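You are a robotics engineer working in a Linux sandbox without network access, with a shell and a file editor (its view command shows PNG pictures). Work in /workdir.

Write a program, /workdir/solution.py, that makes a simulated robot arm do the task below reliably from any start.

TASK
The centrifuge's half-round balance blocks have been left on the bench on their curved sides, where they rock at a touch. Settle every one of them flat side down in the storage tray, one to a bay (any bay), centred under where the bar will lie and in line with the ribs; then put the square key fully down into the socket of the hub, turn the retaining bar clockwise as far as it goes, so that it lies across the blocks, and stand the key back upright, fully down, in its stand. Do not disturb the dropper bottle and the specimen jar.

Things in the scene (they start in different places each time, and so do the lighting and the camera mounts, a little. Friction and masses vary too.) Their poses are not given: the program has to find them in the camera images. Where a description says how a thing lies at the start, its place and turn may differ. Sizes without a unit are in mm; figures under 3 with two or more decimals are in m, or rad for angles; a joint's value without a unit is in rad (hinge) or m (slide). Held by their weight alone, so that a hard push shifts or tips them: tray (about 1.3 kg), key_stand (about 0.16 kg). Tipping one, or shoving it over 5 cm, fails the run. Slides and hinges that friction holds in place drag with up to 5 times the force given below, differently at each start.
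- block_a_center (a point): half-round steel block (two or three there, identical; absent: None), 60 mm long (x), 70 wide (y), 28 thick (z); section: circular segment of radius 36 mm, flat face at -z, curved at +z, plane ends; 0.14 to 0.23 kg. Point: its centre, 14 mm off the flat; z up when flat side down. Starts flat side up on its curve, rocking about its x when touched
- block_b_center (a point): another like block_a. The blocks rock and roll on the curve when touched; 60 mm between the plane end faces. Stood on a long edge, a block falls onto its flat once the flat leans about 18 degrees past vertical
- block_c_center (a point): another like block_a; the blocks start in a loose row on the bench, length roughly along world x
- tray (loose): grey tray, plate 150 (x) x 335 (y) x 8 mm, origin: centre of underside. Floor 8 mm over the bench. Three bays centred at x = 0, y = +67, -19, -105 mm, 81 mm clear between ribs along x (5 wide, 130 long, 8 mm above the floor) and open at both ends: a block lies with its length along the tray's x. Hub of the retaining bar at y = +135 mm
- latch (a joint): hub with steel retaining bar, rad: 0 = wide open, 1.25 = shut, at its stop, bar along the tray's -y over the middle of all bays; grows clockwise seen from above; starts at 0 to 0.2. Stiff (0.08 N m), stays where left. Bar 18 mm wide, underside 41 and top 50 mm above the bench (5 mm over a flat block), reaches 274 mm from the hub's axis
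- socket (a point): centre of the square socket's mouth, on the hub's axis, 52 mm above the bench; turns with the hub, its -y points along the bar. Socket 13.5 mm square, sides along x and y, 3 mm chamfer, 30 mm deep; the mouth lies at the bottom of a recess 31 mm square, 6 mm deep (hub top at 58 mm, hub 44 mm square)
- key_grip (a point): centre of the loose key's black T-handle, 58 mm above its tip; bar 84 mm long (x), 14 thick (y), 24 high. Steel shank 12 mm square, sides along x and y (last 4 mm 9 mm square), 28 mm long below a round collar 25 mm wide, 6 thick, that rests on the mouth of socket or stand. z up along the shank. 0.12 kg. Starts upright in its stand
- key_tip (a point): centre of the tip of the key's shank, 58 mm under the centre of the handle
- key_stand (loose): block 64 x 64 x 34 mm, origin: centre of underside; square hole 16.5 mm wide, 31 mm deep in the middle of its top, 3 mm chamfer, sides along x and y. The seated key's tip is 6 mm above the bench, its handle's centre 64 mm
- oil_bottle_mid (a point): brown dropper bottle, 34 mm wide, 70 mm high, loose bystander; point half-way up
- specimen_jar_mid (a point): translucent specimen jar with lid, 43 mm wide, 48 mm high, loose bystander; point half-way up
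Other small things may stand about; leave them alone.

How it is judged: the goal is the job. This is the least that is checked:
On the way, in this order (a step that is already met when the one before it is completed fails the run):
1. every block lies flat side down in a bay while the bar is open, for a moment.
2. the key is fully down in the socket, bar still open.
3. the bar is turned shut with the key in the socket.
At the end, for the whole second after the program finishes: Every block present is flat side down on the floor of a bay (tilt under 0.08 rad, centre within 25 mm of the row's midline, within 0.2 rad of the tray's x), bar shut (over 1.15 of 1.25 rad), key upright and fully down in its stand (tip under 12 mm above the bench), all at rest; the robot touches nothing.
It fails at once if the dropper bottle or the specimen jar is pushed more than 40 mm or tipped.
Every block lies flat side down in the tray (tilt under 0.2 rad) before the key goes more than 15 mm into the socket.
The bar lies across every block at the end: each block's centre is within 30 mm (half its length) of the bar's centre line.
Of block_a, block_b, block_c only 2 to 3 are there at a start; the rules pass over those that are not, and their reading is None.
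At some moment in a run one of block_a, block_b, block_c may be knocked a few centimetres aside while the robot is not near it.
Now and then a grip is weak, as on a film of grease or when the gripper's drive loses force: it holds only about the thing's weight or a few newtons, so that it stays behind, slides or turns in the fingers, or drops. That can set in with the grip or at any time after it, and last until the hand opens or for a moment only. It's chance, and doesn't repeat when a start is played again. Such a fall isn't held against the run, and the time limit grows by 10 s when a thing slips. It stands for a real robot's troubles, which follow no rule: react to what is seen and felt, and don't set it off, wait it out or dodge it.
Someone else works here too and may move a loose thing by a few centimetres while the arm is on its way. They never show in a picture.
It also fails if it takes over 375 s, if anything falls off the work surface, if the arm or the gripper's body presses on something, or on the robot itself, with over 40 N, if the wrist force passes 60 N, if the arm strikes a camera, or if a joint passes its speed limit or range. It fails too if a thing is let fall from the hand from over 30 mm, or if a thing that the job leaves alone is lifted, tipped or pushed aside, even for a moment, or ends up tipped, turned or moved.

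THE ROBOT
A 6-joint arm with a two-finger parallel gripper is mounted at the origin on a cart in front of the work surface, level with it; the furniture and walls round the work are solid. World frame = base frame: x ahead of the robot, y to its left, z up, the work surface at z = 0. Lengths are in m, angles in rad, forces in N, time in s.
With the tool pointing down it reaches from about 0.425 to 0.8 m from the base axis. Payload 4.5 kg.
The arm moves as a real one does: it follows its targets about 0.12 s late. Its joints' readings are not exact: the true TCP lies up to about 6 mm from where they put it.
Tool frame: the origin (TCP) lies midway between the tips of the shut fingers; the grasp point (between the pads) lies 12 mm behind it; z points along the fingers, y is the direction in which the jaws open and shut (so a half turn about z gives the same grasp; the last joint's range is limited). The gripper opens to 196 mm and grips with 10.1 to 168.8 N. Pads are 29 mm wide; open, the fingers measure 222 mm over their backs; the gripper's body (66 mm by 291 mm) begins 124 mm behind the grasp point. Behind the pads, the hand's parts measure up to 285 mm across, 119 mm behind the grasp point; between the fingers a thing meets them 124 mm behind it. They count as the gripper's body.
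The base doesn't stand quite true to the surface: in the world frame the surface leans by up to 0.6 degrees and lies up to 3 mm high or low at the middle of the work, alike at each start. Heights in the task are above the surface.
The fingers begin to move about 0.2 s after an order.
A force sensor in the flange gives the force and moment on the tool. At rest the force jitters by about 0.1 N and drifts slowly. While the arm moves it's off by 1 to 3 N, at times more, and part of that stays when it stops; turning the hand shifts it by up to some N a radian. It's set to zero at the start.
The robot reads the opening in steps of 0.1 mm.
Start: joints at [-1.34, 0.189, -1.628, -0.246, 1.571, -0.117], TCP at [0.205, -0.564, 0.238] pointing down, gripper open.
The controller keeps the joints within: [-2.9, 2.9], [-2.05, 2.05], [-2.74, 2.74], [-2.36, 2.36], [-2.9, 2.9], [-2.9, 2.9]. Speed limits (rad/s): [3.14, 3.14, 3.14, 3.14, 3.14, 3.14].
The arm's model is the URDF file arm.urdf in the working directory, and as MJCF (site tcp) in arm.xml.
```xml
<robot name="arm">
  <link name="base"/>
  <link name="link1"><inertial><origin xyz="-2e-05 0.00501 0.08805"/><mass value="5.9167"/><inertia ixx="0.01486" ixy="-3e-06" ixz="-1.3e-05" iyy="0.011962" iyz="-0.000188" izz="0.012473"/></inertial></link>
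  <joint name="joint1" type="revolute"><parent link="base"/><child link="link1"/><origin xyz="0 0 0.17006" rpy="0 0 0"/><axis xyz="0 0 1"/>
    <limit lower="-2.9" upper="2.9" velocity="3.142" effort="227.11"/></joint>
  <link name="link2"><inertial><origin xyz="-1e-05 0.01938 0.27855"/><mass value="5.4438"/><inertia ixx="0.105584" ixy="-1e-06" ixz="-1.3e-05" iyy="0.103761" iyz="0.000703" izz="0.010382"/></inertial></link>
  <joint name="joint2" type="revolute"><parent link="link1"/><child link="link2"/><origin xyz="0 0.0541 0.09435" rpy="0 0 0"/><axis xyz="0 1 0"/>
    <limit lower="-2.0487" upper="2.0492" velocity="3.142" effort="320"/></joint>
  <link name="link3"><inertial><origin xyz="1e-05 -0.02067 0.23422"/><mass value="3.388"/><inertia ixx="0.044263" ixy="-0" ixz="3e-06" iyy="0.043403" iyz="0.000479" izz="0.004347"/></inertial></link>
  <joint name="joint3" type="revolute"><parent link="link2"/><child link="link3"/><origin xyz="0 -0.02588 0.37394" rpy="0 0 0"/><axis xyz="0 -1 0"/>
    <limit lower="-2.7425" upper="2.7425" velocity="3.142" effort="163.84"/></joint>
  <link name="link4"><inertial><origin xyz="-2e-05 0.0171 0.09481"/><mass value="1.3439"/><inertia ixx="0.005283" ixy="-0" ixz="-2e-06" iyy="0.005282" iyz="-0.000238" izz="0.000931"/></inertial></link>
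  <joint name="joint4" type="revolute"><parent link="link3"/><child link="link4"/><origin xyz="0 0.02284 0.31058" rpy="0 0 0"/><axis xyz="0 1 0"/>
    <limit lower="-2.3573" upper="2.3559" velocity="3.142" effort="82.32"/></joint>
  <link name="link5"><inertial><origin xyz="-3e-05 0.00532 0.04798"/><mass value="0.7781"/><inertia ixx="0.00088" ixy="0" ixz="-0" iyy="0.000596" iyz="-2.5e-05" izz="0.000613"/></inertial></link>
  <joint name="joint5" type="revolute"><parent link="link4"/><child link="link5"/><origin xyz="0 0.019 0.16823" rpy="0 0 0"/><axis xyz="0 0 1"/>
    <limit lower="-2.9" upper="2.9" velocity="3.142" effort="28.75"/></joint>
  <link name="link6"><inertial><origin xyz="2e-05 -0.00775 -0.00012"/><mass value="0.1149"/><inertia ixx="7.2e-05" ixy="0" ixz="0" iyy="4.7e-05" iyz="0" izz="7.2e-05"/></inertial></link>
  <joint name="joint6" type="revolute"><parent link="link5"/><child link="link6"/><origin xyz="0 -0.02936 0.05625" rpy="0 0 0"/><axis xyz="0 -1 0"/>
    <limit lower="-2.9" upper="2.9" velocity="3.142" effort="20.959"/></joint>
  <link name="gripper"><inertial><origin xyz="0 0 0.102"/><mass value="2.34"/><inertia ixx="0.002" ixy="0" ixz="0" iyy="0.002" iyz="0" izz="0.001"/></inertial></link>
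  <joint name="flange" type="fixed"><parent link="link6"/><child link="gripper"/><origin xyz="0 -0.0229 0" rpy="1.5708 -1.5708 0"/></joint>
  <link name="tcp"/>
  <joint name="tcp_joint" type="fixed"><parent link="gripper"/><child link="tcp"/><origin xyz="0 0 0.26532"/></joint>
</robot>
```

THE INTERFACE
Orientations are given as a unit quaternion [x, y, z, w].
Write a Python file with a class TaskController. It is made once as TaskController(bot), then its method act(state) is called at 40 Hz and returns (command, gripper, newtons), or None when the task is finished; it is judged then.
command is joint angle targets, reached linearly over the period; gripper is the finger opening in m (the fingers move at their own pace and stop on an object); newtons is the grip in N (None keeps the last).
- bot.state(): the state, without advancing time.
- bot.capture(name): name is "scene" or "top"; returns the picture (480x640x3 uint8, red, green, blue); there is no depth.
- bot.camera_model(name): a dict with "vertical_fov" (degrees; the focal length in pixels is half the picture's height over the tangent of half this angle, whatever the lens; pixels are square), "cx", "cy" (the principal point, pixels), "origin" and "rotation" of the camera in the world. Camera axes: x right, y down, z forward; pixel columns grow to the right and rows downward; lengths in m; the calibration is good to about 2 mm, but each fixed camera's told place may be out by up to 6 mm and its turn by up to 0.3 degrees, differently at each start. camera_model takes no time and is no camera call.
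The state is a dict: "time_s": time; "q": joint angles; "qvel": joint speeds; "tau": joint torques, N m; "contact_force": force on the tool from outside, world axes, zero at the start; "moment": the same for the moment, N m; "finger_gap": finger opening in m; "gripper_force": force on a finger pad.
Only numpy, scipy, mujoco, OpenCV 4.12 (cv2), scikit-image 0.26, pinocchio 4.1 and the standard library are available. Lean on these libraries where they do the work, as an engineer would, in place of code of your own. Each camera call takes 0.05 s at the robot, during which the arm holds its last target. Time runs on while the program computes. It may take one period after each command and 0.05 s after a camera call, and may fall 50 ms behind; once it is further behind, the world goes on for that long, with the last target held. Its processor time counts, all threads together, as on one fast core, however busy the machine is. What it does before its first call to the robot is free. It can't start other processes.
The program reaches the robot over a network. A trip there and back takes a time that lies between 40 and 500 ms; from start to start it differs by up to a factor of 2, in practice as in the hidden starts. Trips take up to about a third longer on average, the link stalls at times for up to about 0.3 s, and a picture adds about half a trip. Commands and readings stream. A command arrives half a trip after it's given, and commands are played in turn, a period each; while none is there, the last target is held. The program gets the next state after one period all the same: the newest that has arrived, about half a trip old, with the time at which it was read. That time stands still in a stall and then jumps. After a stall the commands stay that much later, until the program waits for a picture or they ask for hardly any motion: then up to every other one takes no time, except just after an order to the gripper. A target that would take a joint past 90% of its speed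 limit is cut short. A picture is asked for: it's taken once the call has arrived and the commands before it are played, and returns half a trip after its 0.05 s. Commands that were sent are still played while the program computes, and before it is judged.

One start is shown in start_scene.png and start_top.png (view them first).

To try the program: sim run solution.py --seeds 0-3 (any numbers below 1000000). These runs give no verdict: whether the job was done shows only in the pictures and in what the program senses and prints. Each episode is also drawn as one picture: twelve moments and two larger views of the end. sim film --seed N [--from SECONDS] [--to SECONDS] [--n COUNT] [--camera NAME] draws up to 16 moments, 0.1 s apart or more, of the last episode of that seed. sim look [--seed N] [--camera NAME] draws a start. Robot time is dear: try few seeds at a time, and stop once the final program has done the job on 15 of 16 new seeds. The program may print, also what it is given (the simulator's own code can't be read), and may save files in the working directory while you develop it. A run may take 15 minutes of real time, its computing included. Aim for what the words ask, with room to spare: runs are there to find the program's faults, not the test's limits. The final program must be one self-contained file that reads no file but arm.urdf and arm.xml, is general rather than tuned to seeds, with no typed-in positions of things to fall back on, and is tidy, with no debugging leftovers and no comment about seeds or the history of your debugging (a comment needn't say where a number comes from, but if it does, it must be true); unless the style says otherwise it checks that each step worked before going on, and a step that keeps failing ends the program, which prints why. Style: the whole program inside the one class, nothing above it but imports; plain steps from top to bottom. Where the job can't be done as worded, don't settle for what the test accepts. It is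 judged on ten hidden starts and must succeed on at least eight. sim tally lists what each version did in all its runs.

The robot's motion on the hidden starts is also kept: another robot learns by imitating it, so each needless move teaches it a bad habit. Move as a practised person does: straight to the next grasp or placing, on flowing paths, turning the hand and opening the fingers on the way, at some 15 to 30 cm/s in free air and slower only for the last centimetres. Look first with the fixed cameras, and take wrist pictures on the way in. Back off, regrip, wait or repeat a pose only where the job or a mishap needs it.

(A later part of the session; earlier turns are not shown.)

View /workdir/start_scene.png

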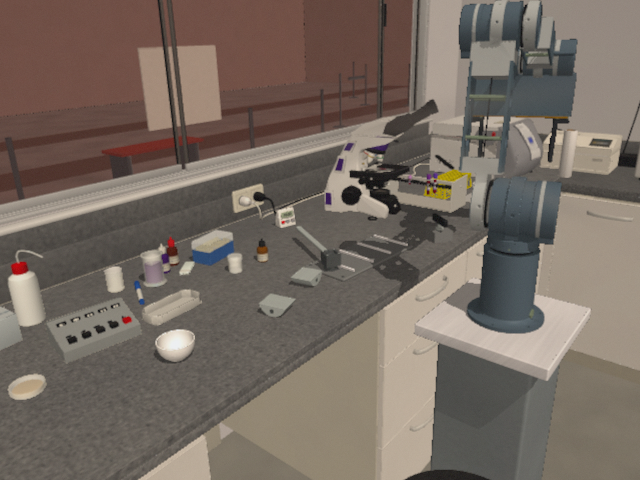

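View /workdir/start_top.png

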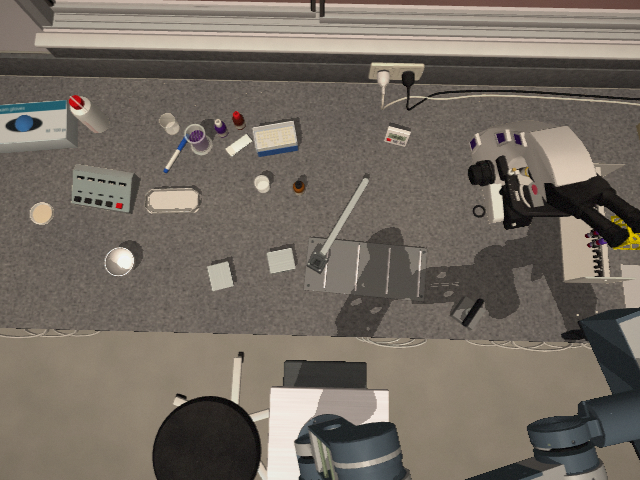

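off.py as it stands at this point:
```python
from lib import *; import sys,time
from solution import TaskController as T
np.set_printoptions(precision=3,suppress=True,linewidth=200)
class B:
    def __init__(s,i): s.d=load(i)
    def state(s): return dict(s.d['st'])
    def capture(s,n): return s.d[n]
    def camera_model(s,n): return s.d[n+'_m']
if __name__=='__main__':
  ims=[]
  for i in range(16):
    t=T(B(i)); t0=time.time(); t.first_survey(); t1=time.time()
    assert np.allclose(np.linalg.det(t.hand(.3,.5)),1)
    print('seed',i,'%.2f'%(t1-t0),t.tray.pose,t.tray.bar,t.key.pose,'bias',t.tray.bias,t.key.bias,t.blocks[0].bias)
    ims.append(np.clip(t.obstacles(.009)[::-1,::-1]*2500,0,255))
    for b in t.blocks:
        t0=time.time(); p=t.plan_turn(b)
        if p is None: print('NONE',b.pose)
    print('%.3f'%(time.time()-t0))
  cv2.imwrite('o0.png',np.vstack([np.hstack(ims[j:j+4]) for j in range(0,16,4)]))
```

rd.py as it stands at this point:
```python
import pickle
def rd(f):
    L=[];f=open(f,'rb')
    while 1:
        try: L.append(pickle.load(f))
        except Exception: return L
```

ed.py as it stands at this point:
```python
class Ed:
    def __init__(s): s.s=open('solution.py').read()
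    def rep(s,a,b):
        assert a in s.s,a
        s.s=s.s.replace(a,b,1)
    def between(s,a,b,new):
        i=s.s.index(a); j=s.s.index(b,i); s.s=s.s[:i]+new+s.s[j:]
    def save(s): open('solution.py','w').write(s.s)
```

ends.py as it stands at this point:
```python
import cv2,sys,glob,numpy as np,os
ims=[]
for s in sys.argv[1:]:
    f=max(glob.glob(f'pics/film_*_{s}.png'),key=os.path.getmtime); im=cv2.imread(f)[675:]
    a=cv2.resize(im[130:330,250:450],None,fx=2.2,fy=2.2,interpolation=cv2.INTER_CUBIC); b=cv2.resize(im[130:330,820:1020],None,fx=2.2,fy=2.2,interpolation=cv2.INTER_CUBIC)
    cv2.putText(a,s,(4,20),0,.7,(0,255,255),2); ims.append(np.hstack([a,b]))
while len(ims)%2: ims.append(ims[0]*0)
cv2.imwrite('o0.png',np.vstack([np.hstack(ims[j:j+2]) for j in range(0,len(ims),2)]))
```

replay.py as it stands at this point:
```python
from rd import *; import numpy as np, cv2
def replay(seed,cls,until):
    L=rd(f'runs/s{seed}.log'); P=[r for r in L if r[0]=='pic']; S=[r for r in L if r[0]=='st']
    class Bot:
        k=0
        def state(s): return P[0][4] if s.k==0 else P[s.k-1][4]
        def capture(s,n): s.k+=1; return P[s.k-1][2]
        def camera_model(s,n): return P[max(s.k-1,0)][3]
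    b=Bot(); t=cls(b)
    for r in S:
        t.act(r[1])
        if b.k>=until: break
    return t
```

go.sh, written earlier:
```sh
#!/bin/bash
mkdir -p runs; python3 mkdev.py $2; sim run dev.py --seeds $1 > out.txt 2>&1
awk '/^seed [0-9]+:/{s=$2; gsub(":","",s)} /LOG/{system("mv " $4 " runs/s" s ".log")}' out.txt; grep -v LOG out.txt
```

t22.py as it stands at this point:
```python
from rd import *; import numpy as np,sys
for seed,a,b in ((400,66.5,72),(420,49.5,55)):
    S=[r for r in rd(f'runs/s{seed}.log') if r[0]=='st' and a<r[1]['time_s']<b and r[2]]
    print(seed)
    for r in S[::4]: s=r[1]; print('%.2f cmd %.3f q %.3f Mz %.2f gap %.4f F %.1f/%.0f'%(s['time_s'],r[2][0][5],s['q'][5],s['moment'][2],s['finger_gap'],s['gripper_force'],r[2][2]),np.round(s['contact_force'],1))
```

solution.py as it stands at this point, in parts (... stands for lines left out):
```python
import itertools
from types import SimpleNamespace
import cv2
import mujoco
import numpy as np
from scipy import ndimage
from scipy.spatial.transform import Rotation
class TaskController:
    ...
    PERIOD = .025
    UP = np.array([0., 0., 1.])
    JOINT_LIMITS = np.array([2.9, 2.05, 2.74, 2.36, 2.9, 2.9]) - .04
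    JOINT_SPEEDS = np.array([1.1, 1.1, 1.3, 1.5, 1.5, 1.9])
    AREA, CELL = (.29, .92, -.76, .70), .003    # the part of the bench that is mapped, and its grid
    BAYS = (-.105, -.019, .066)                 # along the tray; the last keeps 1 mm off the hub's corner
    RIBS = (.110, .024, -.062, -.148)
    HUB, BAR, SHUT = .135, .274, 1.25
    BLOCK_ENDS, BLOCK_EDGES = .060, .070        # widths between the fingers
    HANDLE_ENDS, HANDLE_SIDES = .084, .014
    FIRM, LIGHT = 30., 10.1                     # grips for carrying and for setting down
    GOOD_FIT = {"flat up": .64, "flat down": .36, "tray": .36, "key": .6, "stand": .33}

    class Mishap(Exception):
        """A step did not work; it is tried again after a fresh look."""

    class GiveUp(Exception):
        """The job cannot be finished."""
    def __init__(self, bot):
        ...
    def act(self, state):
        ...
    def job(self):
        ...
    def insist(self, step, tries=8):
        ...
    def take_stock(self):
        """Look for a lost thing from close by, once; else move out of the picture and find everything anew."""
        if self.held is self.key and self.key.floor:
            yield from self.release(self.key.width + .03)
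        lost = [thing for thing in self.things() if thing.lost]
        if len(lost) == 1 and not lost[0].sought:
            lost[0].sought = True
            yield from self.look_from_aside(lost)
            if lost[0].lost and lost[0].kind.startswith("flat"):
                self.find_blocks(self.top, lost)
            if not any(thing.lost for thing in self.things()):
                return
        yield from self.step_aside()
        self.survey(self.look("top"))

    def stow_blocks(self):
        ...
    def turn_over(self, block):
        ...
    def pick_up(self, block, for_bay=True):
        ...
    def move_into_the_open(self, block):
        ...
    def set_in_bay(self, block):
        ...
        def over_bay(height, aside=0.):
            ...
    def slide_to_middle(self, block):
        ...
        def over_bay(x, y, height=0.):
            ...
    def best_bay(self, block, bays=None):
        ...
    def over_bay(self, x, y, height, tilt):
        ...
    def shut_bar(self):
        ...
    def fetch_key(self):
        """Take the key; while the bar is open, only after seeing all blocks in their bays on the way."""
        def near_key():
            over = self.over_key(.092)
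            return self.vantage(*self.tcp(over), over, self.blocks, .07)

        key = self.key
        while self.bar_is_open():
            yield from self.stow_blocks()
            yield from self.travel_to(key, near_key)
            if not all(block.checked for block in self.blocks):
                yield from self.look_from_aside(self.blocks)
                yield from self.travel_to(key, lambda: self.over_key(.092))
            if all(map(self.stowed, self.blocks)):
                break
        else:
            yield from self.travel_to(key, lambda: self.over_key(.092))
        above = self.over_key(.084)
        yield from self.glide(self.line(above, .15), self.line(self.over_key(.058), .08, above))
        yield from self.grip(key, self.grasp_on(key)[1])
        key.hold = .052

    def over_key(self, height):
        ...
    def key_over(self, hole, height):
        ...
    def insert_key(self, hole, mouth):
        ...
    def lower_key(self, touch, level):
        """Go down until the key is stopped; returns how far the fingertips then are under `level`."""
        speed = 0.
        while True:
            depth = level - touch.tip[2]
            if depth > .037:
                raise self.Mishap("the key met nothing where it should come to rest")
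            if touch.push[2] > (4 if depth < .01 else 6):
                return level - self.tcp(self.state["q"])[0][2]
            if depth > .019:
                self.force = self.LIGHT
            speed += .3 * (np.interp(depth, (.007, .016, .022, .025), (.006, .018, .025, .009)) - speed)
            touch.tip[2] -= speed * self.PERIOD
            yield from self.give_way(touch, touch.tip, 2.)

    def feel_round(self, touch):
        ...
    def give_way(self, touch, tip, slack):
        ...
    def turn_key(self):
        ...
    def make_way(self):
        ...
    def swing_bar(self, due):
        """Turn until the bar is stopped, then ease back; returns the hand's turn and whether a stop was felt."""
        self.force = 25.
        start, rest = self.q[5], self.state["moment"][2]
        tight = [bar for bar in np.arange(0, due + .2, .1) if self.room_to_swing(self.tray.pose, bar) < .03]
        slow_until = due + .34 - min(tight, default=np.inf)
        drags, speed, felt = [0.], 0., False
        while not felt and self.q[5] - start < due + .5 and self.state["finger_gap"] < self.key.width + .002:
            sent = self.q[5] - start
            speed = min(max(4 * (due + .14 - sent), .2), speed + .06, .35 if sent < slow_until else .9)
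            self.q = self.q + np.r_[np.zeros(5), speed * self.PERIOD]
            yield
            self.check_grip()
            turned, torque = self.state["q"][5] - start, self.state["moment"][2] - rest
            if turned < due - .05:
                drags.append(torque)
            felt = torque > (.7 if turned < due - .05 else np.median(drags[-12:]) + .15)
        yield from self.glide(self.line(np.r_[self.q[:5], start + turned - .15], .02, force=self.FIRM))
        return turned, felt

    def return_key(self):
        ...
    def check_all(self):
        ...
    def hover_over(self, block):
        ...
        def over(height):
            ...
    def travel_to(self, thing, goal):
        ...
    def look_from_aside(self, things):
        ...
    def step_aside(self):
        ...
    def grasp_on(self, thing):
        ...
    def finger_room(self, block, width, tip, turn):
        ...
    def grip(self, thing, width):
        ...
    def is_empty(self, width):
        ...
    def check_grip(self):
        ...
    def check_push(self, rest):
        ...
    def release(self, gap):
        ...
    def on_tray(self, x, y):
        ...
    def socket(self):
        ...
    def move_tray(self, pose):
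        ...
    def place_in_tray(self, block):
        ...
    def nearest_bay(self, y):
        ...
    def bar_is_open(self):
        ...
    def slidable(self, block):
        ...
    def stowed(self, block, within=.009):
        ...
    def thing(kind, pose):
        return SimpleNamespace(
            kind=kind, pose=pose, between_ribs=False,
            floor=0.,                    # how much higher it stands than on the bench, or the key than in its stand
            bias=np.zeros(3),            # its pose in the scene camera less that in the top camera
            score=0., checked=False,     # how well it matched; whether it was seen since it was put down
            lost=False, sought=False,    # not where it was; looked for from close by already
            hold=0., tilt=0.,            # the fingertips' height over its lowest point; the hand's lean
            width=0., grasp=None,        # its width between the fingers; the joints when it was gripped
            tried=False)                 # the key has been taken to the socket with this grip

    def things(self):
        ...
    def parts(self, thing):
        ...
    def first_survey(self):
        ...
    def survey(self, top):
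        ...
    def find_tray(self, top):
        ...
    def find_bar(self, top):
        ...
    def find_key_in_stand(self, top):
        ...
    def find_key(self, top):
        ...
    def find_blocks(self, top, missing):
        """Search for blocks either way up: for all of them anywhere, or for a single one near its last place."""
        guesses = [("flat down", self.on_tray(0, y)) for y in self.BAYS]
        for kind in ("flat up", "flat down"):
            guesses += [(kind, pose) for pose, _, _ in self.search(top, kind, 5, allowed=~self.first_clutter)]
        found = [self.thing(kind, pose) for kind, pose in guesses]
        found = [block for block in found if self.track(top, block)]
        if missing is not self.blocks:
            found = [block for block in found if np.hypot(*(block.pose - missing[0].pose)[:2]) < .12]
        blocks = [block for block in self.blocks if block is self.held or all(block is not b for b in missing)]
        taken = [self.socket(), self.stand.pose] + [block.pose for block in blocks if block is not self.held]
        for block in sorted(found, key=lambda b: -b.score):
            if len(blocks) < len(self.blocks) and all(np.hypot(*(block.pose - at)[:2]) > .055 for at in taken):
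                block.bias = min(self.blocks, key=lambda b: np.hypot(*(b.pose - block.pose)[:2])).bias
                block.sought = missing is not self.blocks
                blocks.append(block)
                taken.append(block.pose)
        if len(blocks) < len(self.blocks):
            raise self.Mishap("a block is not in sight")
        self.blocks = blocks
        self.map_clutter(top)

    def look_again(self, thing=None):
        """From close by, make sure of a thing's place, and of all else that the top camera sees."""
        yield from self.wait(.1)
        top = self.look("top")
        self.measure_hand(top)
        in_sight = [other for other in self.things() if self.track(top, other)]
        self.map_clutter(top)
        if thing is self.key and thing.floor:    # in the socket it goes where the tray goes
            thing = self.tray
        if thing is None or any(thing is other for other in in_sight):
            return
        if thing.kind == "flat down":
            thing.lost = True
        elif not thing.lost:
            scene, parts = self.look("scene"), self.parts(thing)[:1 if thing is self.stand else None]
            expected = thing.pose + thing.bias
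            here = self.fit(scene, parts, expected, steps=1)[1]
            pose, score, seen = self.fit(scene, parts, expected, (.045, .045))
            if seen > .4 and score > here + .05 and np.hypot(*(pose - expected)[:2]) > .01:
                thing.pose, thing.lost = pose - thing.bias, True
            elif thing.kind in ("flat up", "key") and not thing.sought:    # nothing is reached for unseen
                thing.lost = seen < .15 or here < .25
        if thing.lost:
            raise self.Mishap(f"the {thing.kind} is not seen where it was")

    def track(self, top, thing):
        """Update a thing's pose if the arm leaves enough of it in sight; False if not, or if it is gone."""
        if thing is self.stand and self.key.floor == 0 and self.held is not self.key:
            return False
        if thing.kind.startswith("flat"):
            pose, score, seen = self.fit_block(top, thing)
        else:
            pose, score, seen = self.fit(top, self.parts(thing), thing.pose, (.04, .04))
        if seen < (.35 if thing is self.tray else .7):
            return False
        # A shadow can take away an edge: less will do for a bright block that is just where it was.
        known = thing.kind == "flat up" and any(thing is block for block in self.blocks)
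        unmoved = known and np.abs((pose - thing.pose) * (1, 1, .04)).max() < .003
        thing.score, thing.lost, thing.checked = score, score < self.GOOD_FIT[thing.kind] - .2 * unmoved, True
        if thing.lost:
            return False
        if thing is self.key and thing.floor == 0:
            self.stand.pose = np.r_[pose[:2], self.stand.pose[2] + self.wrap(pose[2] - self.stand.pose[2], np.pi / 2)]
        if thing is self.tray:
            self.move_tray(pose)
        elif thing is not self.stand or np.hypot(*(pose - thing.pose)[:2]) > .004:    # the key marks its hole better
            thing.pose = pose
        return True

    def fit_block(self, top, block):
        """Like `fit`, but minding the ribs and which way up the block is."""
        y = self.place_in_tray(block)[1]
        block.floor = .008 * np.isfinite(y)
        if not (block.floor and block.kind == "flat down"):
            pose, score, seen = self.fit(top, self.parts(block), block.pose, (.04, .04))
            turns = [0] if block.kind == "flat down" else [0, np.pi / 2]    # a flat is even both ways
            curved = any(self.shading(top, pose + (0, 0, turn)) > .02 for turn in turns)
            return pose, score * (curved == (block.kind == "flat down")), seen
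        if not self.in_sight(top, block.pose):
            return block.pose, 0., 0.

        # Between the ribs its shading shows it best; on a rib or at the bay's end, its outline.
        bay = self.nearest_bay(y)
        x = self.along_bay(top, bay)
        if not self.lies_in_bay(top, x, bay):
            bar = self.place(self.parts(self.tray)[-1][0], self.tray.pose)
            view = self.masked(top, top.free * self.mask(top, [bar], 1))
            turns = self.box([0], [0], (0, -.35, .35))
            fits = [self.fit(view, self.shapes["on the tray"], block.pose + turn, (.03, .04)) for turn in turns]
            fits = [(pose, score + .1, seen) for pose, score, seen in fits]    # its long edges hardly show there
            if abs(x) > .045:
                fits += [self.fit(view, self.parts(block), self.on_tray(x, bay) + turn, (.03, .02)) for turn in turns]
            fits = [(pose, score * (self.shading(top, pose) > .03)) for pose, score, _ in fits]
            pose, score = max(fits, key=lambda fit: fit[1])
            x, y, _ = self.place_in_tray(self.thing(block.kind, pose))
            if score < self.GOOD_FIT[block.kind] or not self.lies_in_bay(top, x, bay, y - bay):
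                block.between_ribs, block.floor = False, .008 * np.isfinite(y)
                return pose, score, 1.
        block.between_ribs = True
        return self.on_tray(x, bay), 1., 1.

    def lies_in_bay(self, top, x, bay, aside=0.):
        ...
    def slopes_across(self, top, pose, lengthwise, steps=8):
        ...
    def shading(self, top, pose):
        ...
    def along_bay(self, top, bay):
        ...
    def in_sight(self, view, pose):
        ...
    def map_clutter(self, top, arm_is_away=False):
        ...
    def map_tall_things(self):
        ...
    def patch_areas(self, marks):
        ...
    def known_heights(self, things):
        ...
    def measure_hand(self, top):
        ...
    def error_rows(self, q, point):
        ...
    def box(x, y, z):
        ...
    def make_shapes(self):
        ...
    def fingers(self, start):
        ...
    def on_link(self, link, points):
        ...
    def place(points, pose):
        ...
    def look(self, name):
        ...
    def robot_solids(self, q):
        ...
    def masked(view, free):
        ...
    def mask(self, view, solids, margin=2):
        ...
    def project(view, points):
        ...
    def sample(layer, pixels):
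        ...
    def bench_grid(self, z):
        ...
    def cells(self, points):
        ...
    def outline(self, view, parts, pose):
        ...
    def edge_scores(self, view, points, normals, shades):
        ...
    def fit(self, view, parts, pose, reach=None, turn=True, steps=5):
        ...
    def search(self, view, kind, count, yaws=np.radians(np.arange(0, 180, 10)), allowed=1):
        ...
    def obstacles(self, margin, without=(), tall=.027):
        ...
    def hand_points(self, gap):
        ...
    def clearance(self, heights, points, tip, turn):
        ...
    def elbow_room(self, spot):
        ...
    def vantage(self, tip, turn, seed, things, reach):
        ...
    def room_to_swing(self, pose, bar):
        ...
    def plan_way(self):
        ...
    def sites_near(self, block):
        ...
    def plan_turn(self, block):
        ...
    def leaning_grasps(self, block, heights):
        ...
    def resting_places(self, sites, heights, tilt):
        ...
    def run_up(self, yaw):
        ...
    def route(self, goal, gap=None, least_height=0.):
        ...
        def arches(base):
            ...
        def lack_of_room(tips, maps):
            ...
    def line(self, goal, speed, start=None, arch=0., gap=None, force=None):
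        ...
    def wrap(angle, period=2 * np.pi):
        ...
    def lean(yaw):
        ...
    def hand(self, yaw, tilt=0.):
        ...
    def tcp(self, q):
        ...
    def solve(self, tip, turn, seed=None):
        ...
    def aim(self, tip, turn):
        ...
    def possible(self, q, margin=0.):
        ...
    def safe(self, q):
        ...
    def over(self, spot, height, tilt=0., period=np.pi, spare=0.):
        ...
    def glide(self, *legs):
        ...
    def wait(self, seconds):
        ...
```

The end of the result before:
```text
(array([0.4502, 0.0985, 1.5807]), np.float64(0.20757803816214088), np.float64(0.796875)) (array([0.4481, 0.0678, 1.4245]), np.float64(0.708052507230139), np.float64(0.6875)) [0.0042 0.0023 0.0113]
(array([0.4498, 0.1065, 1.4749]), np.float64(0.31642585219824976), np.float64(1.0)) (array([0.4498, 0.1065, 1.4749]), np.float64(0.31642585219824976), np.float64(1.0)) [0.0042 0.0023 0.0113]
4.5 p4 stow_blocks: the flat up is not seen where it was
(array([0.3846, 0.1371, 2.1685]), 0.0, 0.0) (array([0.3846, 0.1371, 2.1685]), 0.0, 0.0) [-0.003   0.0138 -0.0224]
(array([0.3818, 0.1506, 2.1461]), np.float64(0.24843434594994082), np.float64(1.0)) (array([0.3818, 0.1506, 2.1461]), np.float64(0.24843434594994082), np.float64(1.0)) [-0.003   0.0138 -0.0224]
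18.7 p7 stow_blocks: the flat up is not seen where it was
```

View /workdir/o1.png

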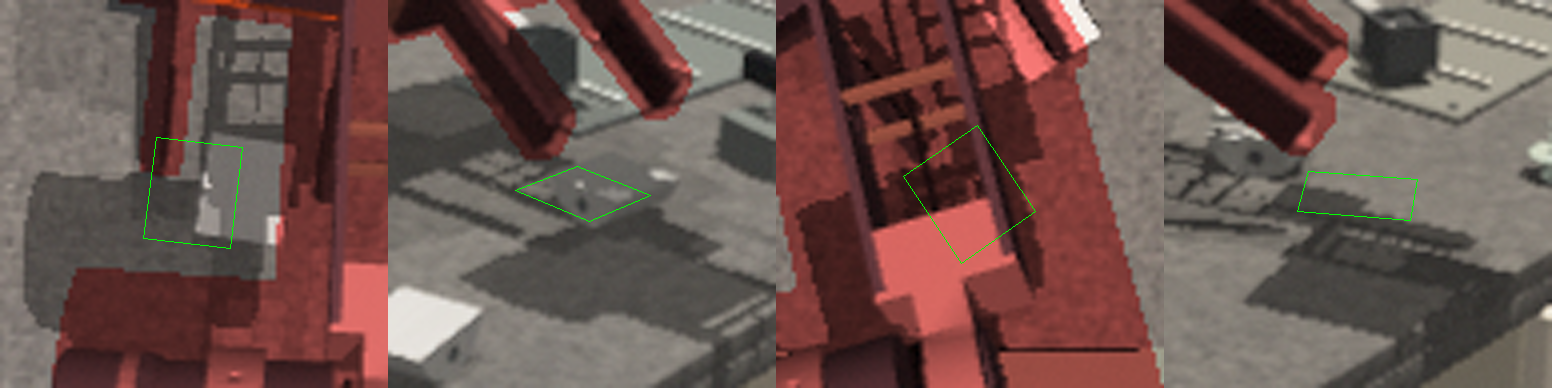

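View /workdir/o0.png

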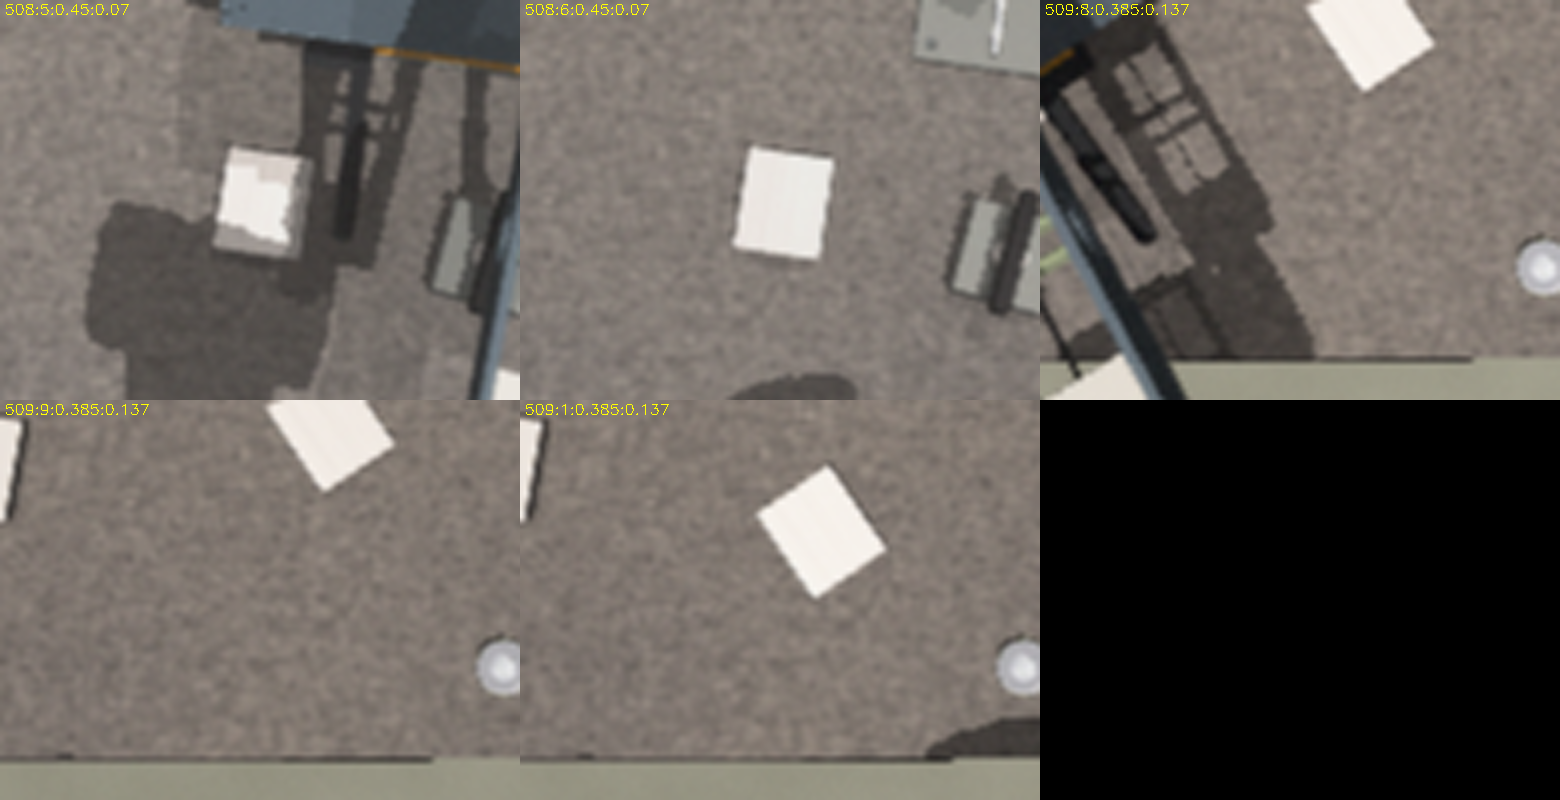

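```bash
cd /workdir && cat > t30.py <<'E'
from off import *; from rd import *; import glob
U=[];Dn=[]
def m(t,top,pose):
    return [np.median(np.abs(t.slopes_across(top,pose+(0,0,a),np.linspace(-.024,.024,13),16)[0])) for a in (0,np.pi/2)]
for f in sorted(glob.glob('runs/s*.log')):
    L=rd(f); P=[r for r in L if r[0]=='pic']
    class Bot:
        k=0
        def state(s): return P[0][4]
        def capture(s,n): s.k+=1; return P[s.k-1][2]
        def camera_model(s,n): return P[max(s.k-1,0)][3]
    b=Bot(); t=T(b); t.first_survey()
    for k in range(2,len(P)):
        if P[k][1]!='top': continue
        b.k=k; t.state=P[k][4]; t.q=P[k][5]; top=t.look('top')
        for bl in t.blocks:
            p,sc,seen=t.fit(top,t.parts(bl),bl.pose)
            if seen>.45 and sc>.5 and np.abs(p-bl.pose)[:2].max()<.002: U.append((max(m(t,top,p)),max(t.shading(top,p+(0,0,a)) for a in (0,1.57)),sc,seen,f,k+1))
        for p,sc,seen in t.search(top,'flat down',3):
            if sc>.5 and seen>.9 and t.shading(top,p)>.04 and t.to_tall[tuple(t.cells(p[:2]))]>.05 and abs(t.wrap(p[2],np.pi))<1: Dn.append((m(t,top,p)[0],t.shading(top,p),sc,seen,f,k+1))
print(len(U),len(Dn))
for u in sorted(U)[-10:]: print(np.array(u[:4]),u[4:])
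print()
for u in sorted(Dn)[:8]: print(np.array(u[:4]),u[4:])
E
python3 t30.py
```

```text
184 213
[0.009 0.012 0.708 1.   ] ('runs/s10.log', 5)
[0.009 0.011 0.693 0.77 ] ('runs/s10.log', 3)
[0.009 0.011 0.699 1.   ] ('runs/s10.log', 3)
[0.011 0.023 0.745 1.   ] ('runs/s508.log', 5)
[0.012 0.012 0.754 0.484] ('runs/s13.log', 6)
[0.014 0.102 0.765 0.5  ] ('runs/s12.log', 3)
[0.015 0.028 0.759 1.   ] ('runs/s103.log', 7)
[0.019 0.03  0.651 0.452] ('runs/s10.log', 6)
[0.021 0.027 0.702 0.75 ] ('runs/s400.log', 4)
[0.055 0.116 0.54  0.903] ('runs/s2.log', 4)

[0.018 0.05  0.581 1.   ] ('runs/s400.log', 11)
[0.019 0.059 0.57  1.   ] ('runs/s400.log', 6)
[0.019 0.059 0.567 1.   ] ('runs/s400.log', 14)
[0.02  0.063 0.569 1.   ] ('runs/s400.log', 7)
[0.02  0.068 0.577 1.   ] ('runs/s400.log', 13)
[0.021 0.065 0.58  1.   ] ('runs/s400.log', 9)
[0.021 0.065 0.571 1.   ] ('runs/s400.log', 9)
[0.021 0.063 0.577 1.   ] ('runs/s400.log', 15)
```

```bash
cd /workdir && cat > e47.py <<'E'
from ed import Ed
e=Ed()
e.rep('''            turns = [0] if block.kind == "flat down" else [0, np.pi / 2]    # a flat is even both ways
            curved = any(self.shading(top, pose + (0, 0, turn)) > .02 for turn in turns)
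            return pose, score * (curved == (block.kind == "flat down")), seen
''','''            across, along = (self.shading(top, pose + (0, 0, turn)) for turn in (0, np.pi / 2))
            return pose, score * (across > .02 if block.kind == "flat down" else max(across, along) < .035), seen
''')
e.rep('''            if score < self.GOOD_FIT[block.kind] or not self.lies_in_bay(top, x, bay, y - bay):
''','''            if score < self.GOOD_FIT[block.kind]:
                return pose, score, 1.
            if not self.lies_in_bay(top, x, bay, y - bay):
''')
e.rep('''        if len(lost) == 1 and not lost[0].sought:
            lost[0].sought = True
''','''        first_time = len(lost) == 1 and not lost[0].sought
        for thing in lost:
            thing.sought = True
        if first_time:
''')
e.rep('''        guesses = [("flat down", self.on_tray(0, y)) for y in self.BAYS]
''','''        guesses = [("flat down", self.on_tray(0, y)) for y in self.BAYS]
        free = ndimage.uniform_filter(self.first_clutter.astype(float), 17) < .15
''')
e.rep("allowed=~self.first_clutter","allowed=free")
e.rep("[:2]) < .12]","[:2]) < .18]")
e.rep('''                block.bias = min(self.blocks, key=lambda b: np.hypot(*(b.pose - block.pose)[:2])).bias
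                block.sought = missing is not self.blocks
''','''                former = min(missing, key=lambda b: np.hypot(*(b.pose - block.pose)[:2]))
                block.bias, block.sought = former.bias, former.sought
''')
e.between("        in_sight = [other for other in self.things() if self.track","    def track(",'''        # What has been looked for and found is not given up again for a poor match in the arm's shadow.
        trusted = [other for other in self.things() if thing and other.sought and not other.lost]
        in_sight = [other for other in self.things() if self.track(top, other)]
        for other in trusted:
            other.lost = False
        self.map_clutter(top)
        if thing is self.key and thing.floor:    # in the socket it goes where the tray goes
            thing = self.tray
        if thing is None or any(thing is other for other in in_sight):
            return
        if thing.lost or self.seems_gone(thing):
            thing.lost = True
            raise self.Mishap(f"the {thing.kind} is not seen where it was")

    def seems_gone(self, thing):
        """Ask the scene camera about a thing that the arm hides from above."""
        if thing.kind == "flat down":    # it has too little outline from the side
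            return not thing.sought
        scene, parts = self.look("scene"), self.parts(thing)[:1 if thing is self.stand else None]
        expected = thing.pose + thing.bias
        here = self.fit(scene, parts, expected, steps=1)[1]
        pose, score, seen = self.fit(scene, parts, expected, (.045, .045))
        moved = seen > .4 and score > here + .05 and np.hypot(*(pose - expected)[:2]) > .01
        if thing.sought:
            return moved and score > max(.5, here + .2)
        return moved or thing.kind in ("flat up", "key") and (seen < .15 or here < .25)    # never reach for it unseen

''')
e.between("        if seen < (.35 if thing is self.tray else .7):","        if thing.lost:\n            return False",'''        # Less will do for a bright block that is just where it was: a shadow can take away an edge.
        known = thing.kind == "flat up" and any(thing is block for block in self.blocks)
        unmoved = known and np.abs((pose - thing.pose) * (1, 1, .04)).max() < .003
        if seen < (.35 if thing is self.tray else .5 if unmoved and score > self.GOOD_FIT["flat up"] else .7):
            return False
        thing.score, thing.lost, thing.checked = score, score < self.GOOD_FIT[thing.kind] - .2 * unmoved, True
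''')
e.rep('''            if depth > .037:
''','''            if depth > .051:    # even if the key had slid up to its collar in the fingers
''')
e.rep('''        yield from self.glide(self.line(np.r_[self.q[:5], start + turned - .15], .02, force=self.FIRM))
''','''        if not felt and max(drags) < .07 and self.state["finger_gap"] < self.key.width + .002:
            self.key.floor, self.key.hold = 0., self.KEY_HOLD
            raise self.Mishap("the key turns freely, so it is not down in the socket")
        yield from self.glide(self.line(np.r_[self.q[:5], start + turned - .15], .02, force=self.FIRM))
''')
e.rep("key.hold = .052","key.hold = self.KEY_HOLD")
e.rep('''    HANDLE_ENDS, HANDLE_SIDES = .084, .014
''','''    HANDLE_ENDS, HANDLE_SIDES = .084, .014
    KEY_HOLD = .052                             # the fingertips' height over the key's tip
''')
e.rep("# not where it was; looked for from close by already","# not where it was; looked for already since it was last gripped")
e.save()
E
python3 e47.py; awk 'length>120' solution.py; sed -n '/def take_stock/,/def stow_blocks/p;/def insert_key/,/def feel_round/p' solution.py
```

```text
    def take_stock(self):
        """Look for a lost thing from close by, once; else move out of the picture and find everything anew."""
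        if self.held is self.key and self.key.floor:
            yield from self.release(self.key.width + .03)
        lost = [thing for thing in self.things() if thing.lost]
        first_time = len(lost) == 1 and not lost[0].sought
        for thing in lost:
            thing.sought = True
        if first_time:
            yield from self.look_from_aside(lost)
            if lost[0].lost and lost[0].kind.startswith("flat"):
                self.find_blocks(self.top, lost)
            if not any(thing.lost for thing in self.things()):
                return
        yield from self.step_aside()
        self.survey(self.look("top"))

    def stow_blocks(self):
    def insert_key(self, hole, mouth):
        """Lower the key into a hole; whenever its tip or its shank stands on the rim, feel round for the way in."""
        yield from self.glide(self.line(self.key_over(hole, mouth + .005), .06, force=self.FIRM))
        readings = []
        for _ in range(6):
            yield
            readings.append(self.state["contact_force"])
        tip, turn = self.tcp(self.q)
        touch = SimpleNamespace(tip=tip, turn=turn, rest=np.mean(readings, 0), push=np.zeros(3))
        for _ in range(5):
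            depth = yield from self.lower_key(touch, mouth + self.key.hold)
            if depth > .02:
                # Take the load off before the grip is firm again.
                touch.tip[2] = self.tcp(self.state["q"])[0][2]
                yield from self.glide(self.line(self.solve(touch.tip, turn, self.q), .05))
                self.key.hold = touch.tip[2] - (mouth - .028)
                return
            yield from self.feel_round(touch)
        raise self.Mishap("the key does not go in")

    def lower_key(self, touch, level):
        """Go down until the key is stopped; returns how far the fingertips then are under `level`."""
        speed = 0.
        while True:
            depth = level - touch.tip[2]
            if depth > .051:    # even if the key had slid up to its collar in the fingers
                raise self.Mishap("the key met nothing where it should come to rest")
            if touch.push[2] > (4 if depth < .01 else 6):
                return level - self.tcp(self.state["q"])[0][2]
            if depth > .019:
                self.force = self.LIGHT
            speed += .3 * (np.interp(depth, (.007, .016, .022, .025), (.006, .018, .025, .009)) - speed)
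            touch.tip[2] -= speed * self.PERIOD
            yield from self.give_way(touch, touch.tip, 2.)

    def feel_round(self, touch):
```

```bash
cd /workdir && cat > x10.py <<'E'

class TaskController(TaskController):
    def over_key(s,h):
        return Base.over_key(s,.045 if h==.058 and len(s.blocks)==2 else h)
    def lower_key(s,t,l):
        d=yield from Base.lower_key(s,t,l); print('depth %.1f'%(d*1e3),t.tip*1e3); return d
    def slide_to_middle(s,b):
        print('slide',np.array(s.place_in_tray(b))); yield from Base.slide_to_middle(s,b)
E
./go.sh 508,511 x10.py; python3 ends.py 508 511
```

View /workdir/o0.png

```text
seed 508: ran (77.16 s, 0.82 s of it while the program computed)
  peaks (forces smoothed over 0.04 s; joint_speed as a share of its limit): {'wrist_N': 22.22, 'joint_speed': 0.6}; upsets: ['tray was moved 34 mm at 13.3 s']
  printed:
    32.7 p9 slide [-0.0007 -0.1141  0.0221]
    62.1 p16 depth 27.4 [595.4822 -59.5212  72.9531]
    73.2 p18 depth 28.9 [417.2488 -88.8554  53.3219]
    75.3 p19 Done: the blocks are under the bar and the key is in its stand.
seed 511: ran (63.02 s, 0.99 s of it while the program computed)
  peaks (forces smoothed over 0.04 s; joint_speed as a share of its limit): {'wrist_N': 18.9, 'joint_speed': 0.6}
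  printed:
    45.9 p12 depth 16.5 [535.4465 -25.8267  78.9894]
    48.1 p12 depth 40.0 [535.8136 -26.1114  60.4186]
    52.5 p12 shut_bar: the bar's stop was not felt
    56.7 p13 shut_bar: the tray is not in sight
    58.0 p15 shut_bar: the tray is not in sight
    58.7 p16 shut_bar: the tray is not in sight
    59.3 p17 shut_bar: the tray is not in sight
    59.9 p18 shut_bar: the tray is not in sight
    60.4 p19 shut_bar: the tray is not in sight
    61.0 p20 shut_bar: the tray is not in sight
    61.0 p20 Stopped: shut_bar failed 8 times
seed 508 drawn, picture: /workdir/pics/film_174_508.png
seed 511 drawn, picture: /workdir/pics/film_174_511.png
2 run
```

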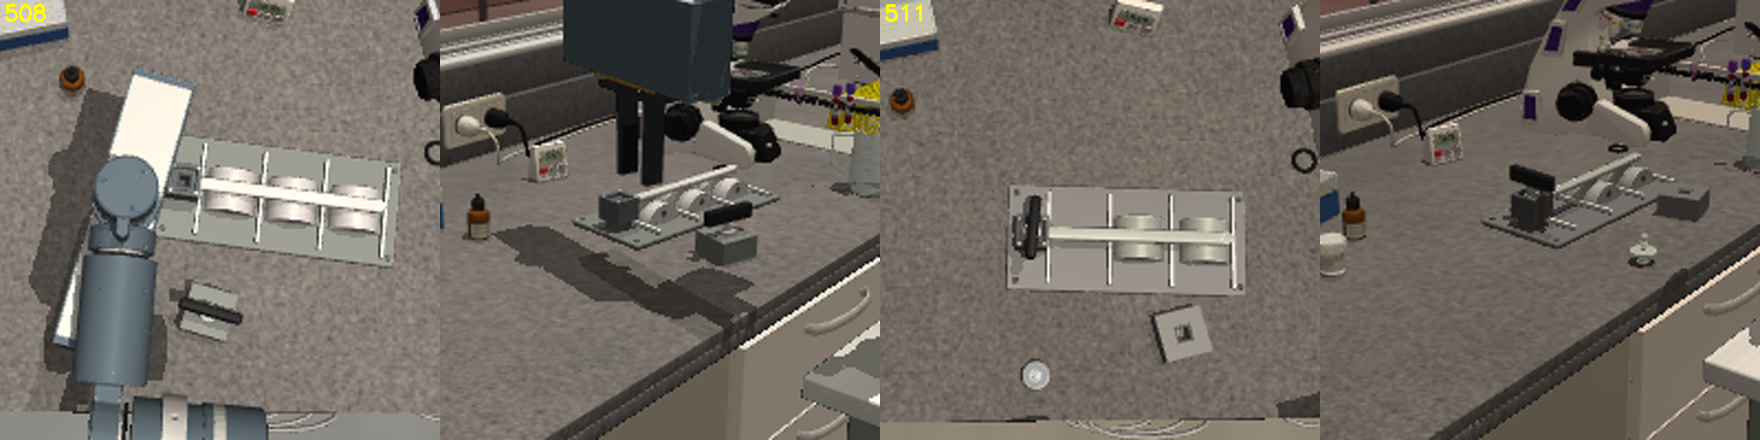

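```bash
cd /workdir && cat > t22.py <<'E'
from rd import *; import numpy as np,sys
seed,a,b=int(sys.argv[1]),float(sys.argv[2]),float(sys.argv[3])
S=[r for r in rd(f'runs/s{seed}.log') if r[0]=='st' and a<r[1]['time_s']<b and r[2]]
for r in S[::4]: s=r[1]; print('%.2f cmd %.3f q %.3f Mz %.2f gap %.4f F %.1f/%.0f'%(s['time_s'],r[2][0][5],s['q'][5],s['moment'][2],s['finger_gap'],s['gripper_force'],r[2][2]),np.round(s['contact_force'],1))
E
python3 t22.py 511 48.3 53; cat > t31.py <<'E'
from replay import *; import dev,sys
dev.Spy.put=lambda *a:None
class C(dev.TaskController):
    def find_tray(s,top):
        print('before',s.tray.pose,getattr(s.tray,'bar',0))
        try: dev.Base.find_tray(s,top)
        finally:
            print(s.tray.pose,s.tray.bar,s.fit(top,s.parts(s.tray),s.tray.pose)); print([(p,sc) for p,sc,_ in s.search(top,'tray',4,np.radians(np.arange(-33,34,3)))])
replay(511,C,13)
E
python3 t31.py
```

```text
48.33 cmd -1.476 q -1.476 Mz -0.10 gap 0.0139 F 10.1/10 [-7.4  7.1 16.8]
48.43 cmd -1.476 q -1.476 Mz -0.12 gap 0.0141 F 10.1/10 [-7.3  7.5 18. ]
48.53 cmd -1.467 q -1.476 Mz -0.11 gap 0.0141 F 10.1/25 [-7.1  7.1 17.2]
48.62 cmd -1.434 q -1.476 Mz -0.06 gap 0.0139 F 10.1/25 [0.3 5.7 4.2]
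48.69 cmd -1.377 q -1.476 Mz -0.07 gap 0.0139 F 10.1/25 [ 2.4  5.4 -0.3]
48.84 cmd -1.296 q -1.473 Mz -0.08 gap 0.0139 F 25.0/25 [ 2.2  4.8 -1. ]
48.91 cmd -1.206 q -1.462 Mz -0.07 gap 0.0139 F 25.0/25 [ 2.1  4.7 -1.6]
49.04 cmd -1.116 q -1.412 Mz -0.05 gap 0.0139 F 25.0/25 [ 2.2  5.  -1.5]
49.13 cmd -1.026 q -1.361 Mz -0.03 gap 0.0139 F 25.0/25 [ 2.5  4.  -1. ]
49.23 cmd -0.936 q -1.283 Mz 0.00 gap 0.0139 F 25.0/25 [ 1.   3.6 -0.8]
49.31 cmd -0.846 q -1.219 Mz 0.30 gap 0.0139 F 25.0/25 [1.9 3.6 0.5]
49.42 cmd -0.756 q -1.116 Mz 0.38 gap 0.0139 F 25.0/25 [1.3 5.  1.5]
49.54 cmd -0.666 q -1.011 Mz 0.37 gap 0.0139 F 25.0/25 [1.  5.5 1.9]
49.62 cmd -0.576 q -0.943 Mz 0.37 gap 0.0139 F 25.0/25 [1.3 5.5 0.6]
49.74 cmd -0.486 q -0.831 Mz 0.38 gap 0.0139 F 25.0/25 [1.2 6.1 1. ]
49.83 cmd -0.396 q -0.756 Mz 0.37 gap 0.0139 F 25.0/25 [1.7 5.4 0.3]
49.93 cmd -0.327 q -0.658 Mz 0.37 gap 0.0139 F 25.0/25 [1.5 5.  0.3]
50.03 cmd -0.282 q -0.568 Mz 0.39 gap 0.0139 F 25.0/25 [1.5 4.7 0.1]
50.14 cmd -0.252 q -0.471 Mz 0.39 gap 0.0139 F 25.0/25 [2.3 5.  0.7]
50.23 cmd -0.231 q -0.400 Mz 0.37 gap 0.0139 F 25.0/25 [2.5 5.4 0.1]
50.33 cmd -0.211 q -0.333 Mz 0.37 gap 0.0139 F 25.0/25 [2.2 5.7 0.7]
50.43 cmd -0.191 q -0.284 Mz 0.36 gap 0.0139 F 25.0/25 [2.6 5.6 0.9]
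50.54 cmd -0.171 q -0.252 Mz 0.36 gap 0.0139 F 25.0/25 [2.9 5.2 0. ]
50.63 cmd -0.151 q -0.232 Mz 0.36 gap 0.0139 F 25.0/25 [ 4.8  5.8 -2.3]
50.71 cmd -0.131 q -0.216 Mz 0.36 gap 0.0139 F 25.0/25 [ 4.7  5.5 -3.2]
50.83 cmd -0.111 q -0.193 Mz 0.36 gap 0.0139 F 25.0/25 [ 4.9  4.5 -4.2]
50.93 cmd -0.091 q -0.171 Mz 0.38 gap 0.0139 F 25.0/25 [ 4.4  5.4 -4.6]
51.03 cmd -0.071 q -0.151 Mz 0.37 gap 0.0139 F 25.0/25 [ 3.8  5.1 -5.3]
51.14 cmd -0.051 q -0.129 Mz 0.37 gap 0.0139 F 25.0/25 [ 4.1  5.  -5.8]
51.23 cmd -0.031 q -0.111 Mz 0.36 gap 0.0139 F 25.0/25 [ 4.3  4.9 -6.5]
51.33 cmd -0.011 q -0.092 Mz 0.38 gap 0.0139 F 25.0/25 [ 3.9  4.5 -7. ]
51.42 cmd 0.009 q -0.072 Mz 0.37 gap 0.0139 F 25.0/25 [ 4.3  3.7 -7.9]
51.52 cmd 0.029 q -0.052 Mz 0.37 gap 0.0139 F 25.0/25 [ 3.3  3.6 -8.2]
51.60 cmd 0.049 q -0.037 Mz 0.43 gap 0.0139 F 25.1/25 [ 4.3  3.5 -8.9]
51.73 cmd 0.069 q -0.011 Mz 0.52 gap 0.0139 F 25.1/25 [ 4.1  2.5 -9.8]
51.82 cmd 0.089 q 0.006 Mz 0.52 gap 0.0139 F 25.1/25 [  3.9   3.1 -10.1]
51.94 cmd 0.109 q 0.031 Mz 0.48 gap 0.0139 F 25.1/25 [ 4.2  2.6 -9.7]
52.03 cmd 0.129 q 0.049 Mz 0.45 gap 0.0139 F 25.1/25 [  3.7   1.8 -10.2]
52.14 cmd 0.149 q 0.071 Mz 0.48 gap 0.0139 F 25.1/25 [  3.8   1.8 -10.5]
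52.24 cmd 0.169 q 0.091 Mz 0.51 gap 0.0139 F 25.1/25 [  3.3   2.2 -10.9]
52.34 cmd 0.074 q 0.111 Mz 0.48 gap 0.0139 F 25.1/30 [  3.6   1.9 -10.4]
52.43 cmd -0.051 q 0.129 Mz 0.47 gap 0.0139 F 25.1/30 [  3.4   1.8 -10.3]
52.52 cmd -0.054 q 0.148 Mz 0.48 gap 0.0139 F 25.1/30 [  3.9   2.2 -10.1]
52.52 cmd -0.054 q 0.148 Mz 0.48 gap 0.0139 F 25.1/30 [  3.9   2.2 -10.1]
52.73 cmd -0.054 q 0.054 Mz 0.06 gap 0.0139 F 30.0/30 [-0.2  2.1 -2.9]
52.79 cmd -0.054 q 0.004 Mz 0.00 gap 0.0139 F 30.0/30 [-0.1  2.6 -1.2]
52.94 cmd -0.054 q -0.040 Mz -0.02 gap 0.0139 F 30.0/30 [ 1.1  2.3 -1.1]
before None 0
[ 0.5602 -0.1615  0.1497] 1.1400000000000001 (array([ 0.5602, -0.1615,  0.1497]), np.float64(0.6110453333055782), np.float64(1.0))
[(array([ 0.5577, -0.162 ,  0.1586]), np.float64(0.5832222557877994)), (array([ 0.5733, -0.2465,  0.154 ]), np.float64(0.49286477526607403)), (array([ 0.5455, -0.077 ,  0.1601]), np.float64(0.4190497438562818)), (array([ 0.5865, -0.3317,  0.1555]), np.float64(0.3315492153551495))]
45.9 p12 depth 16.5 [535.4465 -25.8267  78.9894]
48.1 p12 depth 40.0 [535.8136 -26.1114  60.4186]
52.5 p12 shut_bar: the bar's stop was not felt
before [ 0.5597 -0.1617  0.1559] 1.1400000000000001
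[ 0.5243 -0.158   0.1543] -0.03 (array([ 0.5243, -0.158 ,  0.1543]), np.float64(0.14055593445027834), np.float64(1.0))
[(array([ 0.5363, -0.164 , -0.0416]), np.float64(0.5813911692198946)), (array([ 0.5338, -0.2497, -0.0324]), np.float64(0.4485334801542541)), (array([ 0.54  , -0.0782, -0.0416]), np.float64(0.42055685115017494)), (array([ 0.532 , -0.336 , -0.0232]), np.float64(0.2969169348360583))]
56.7 p13 shut_bar: the tray is not in sight
```

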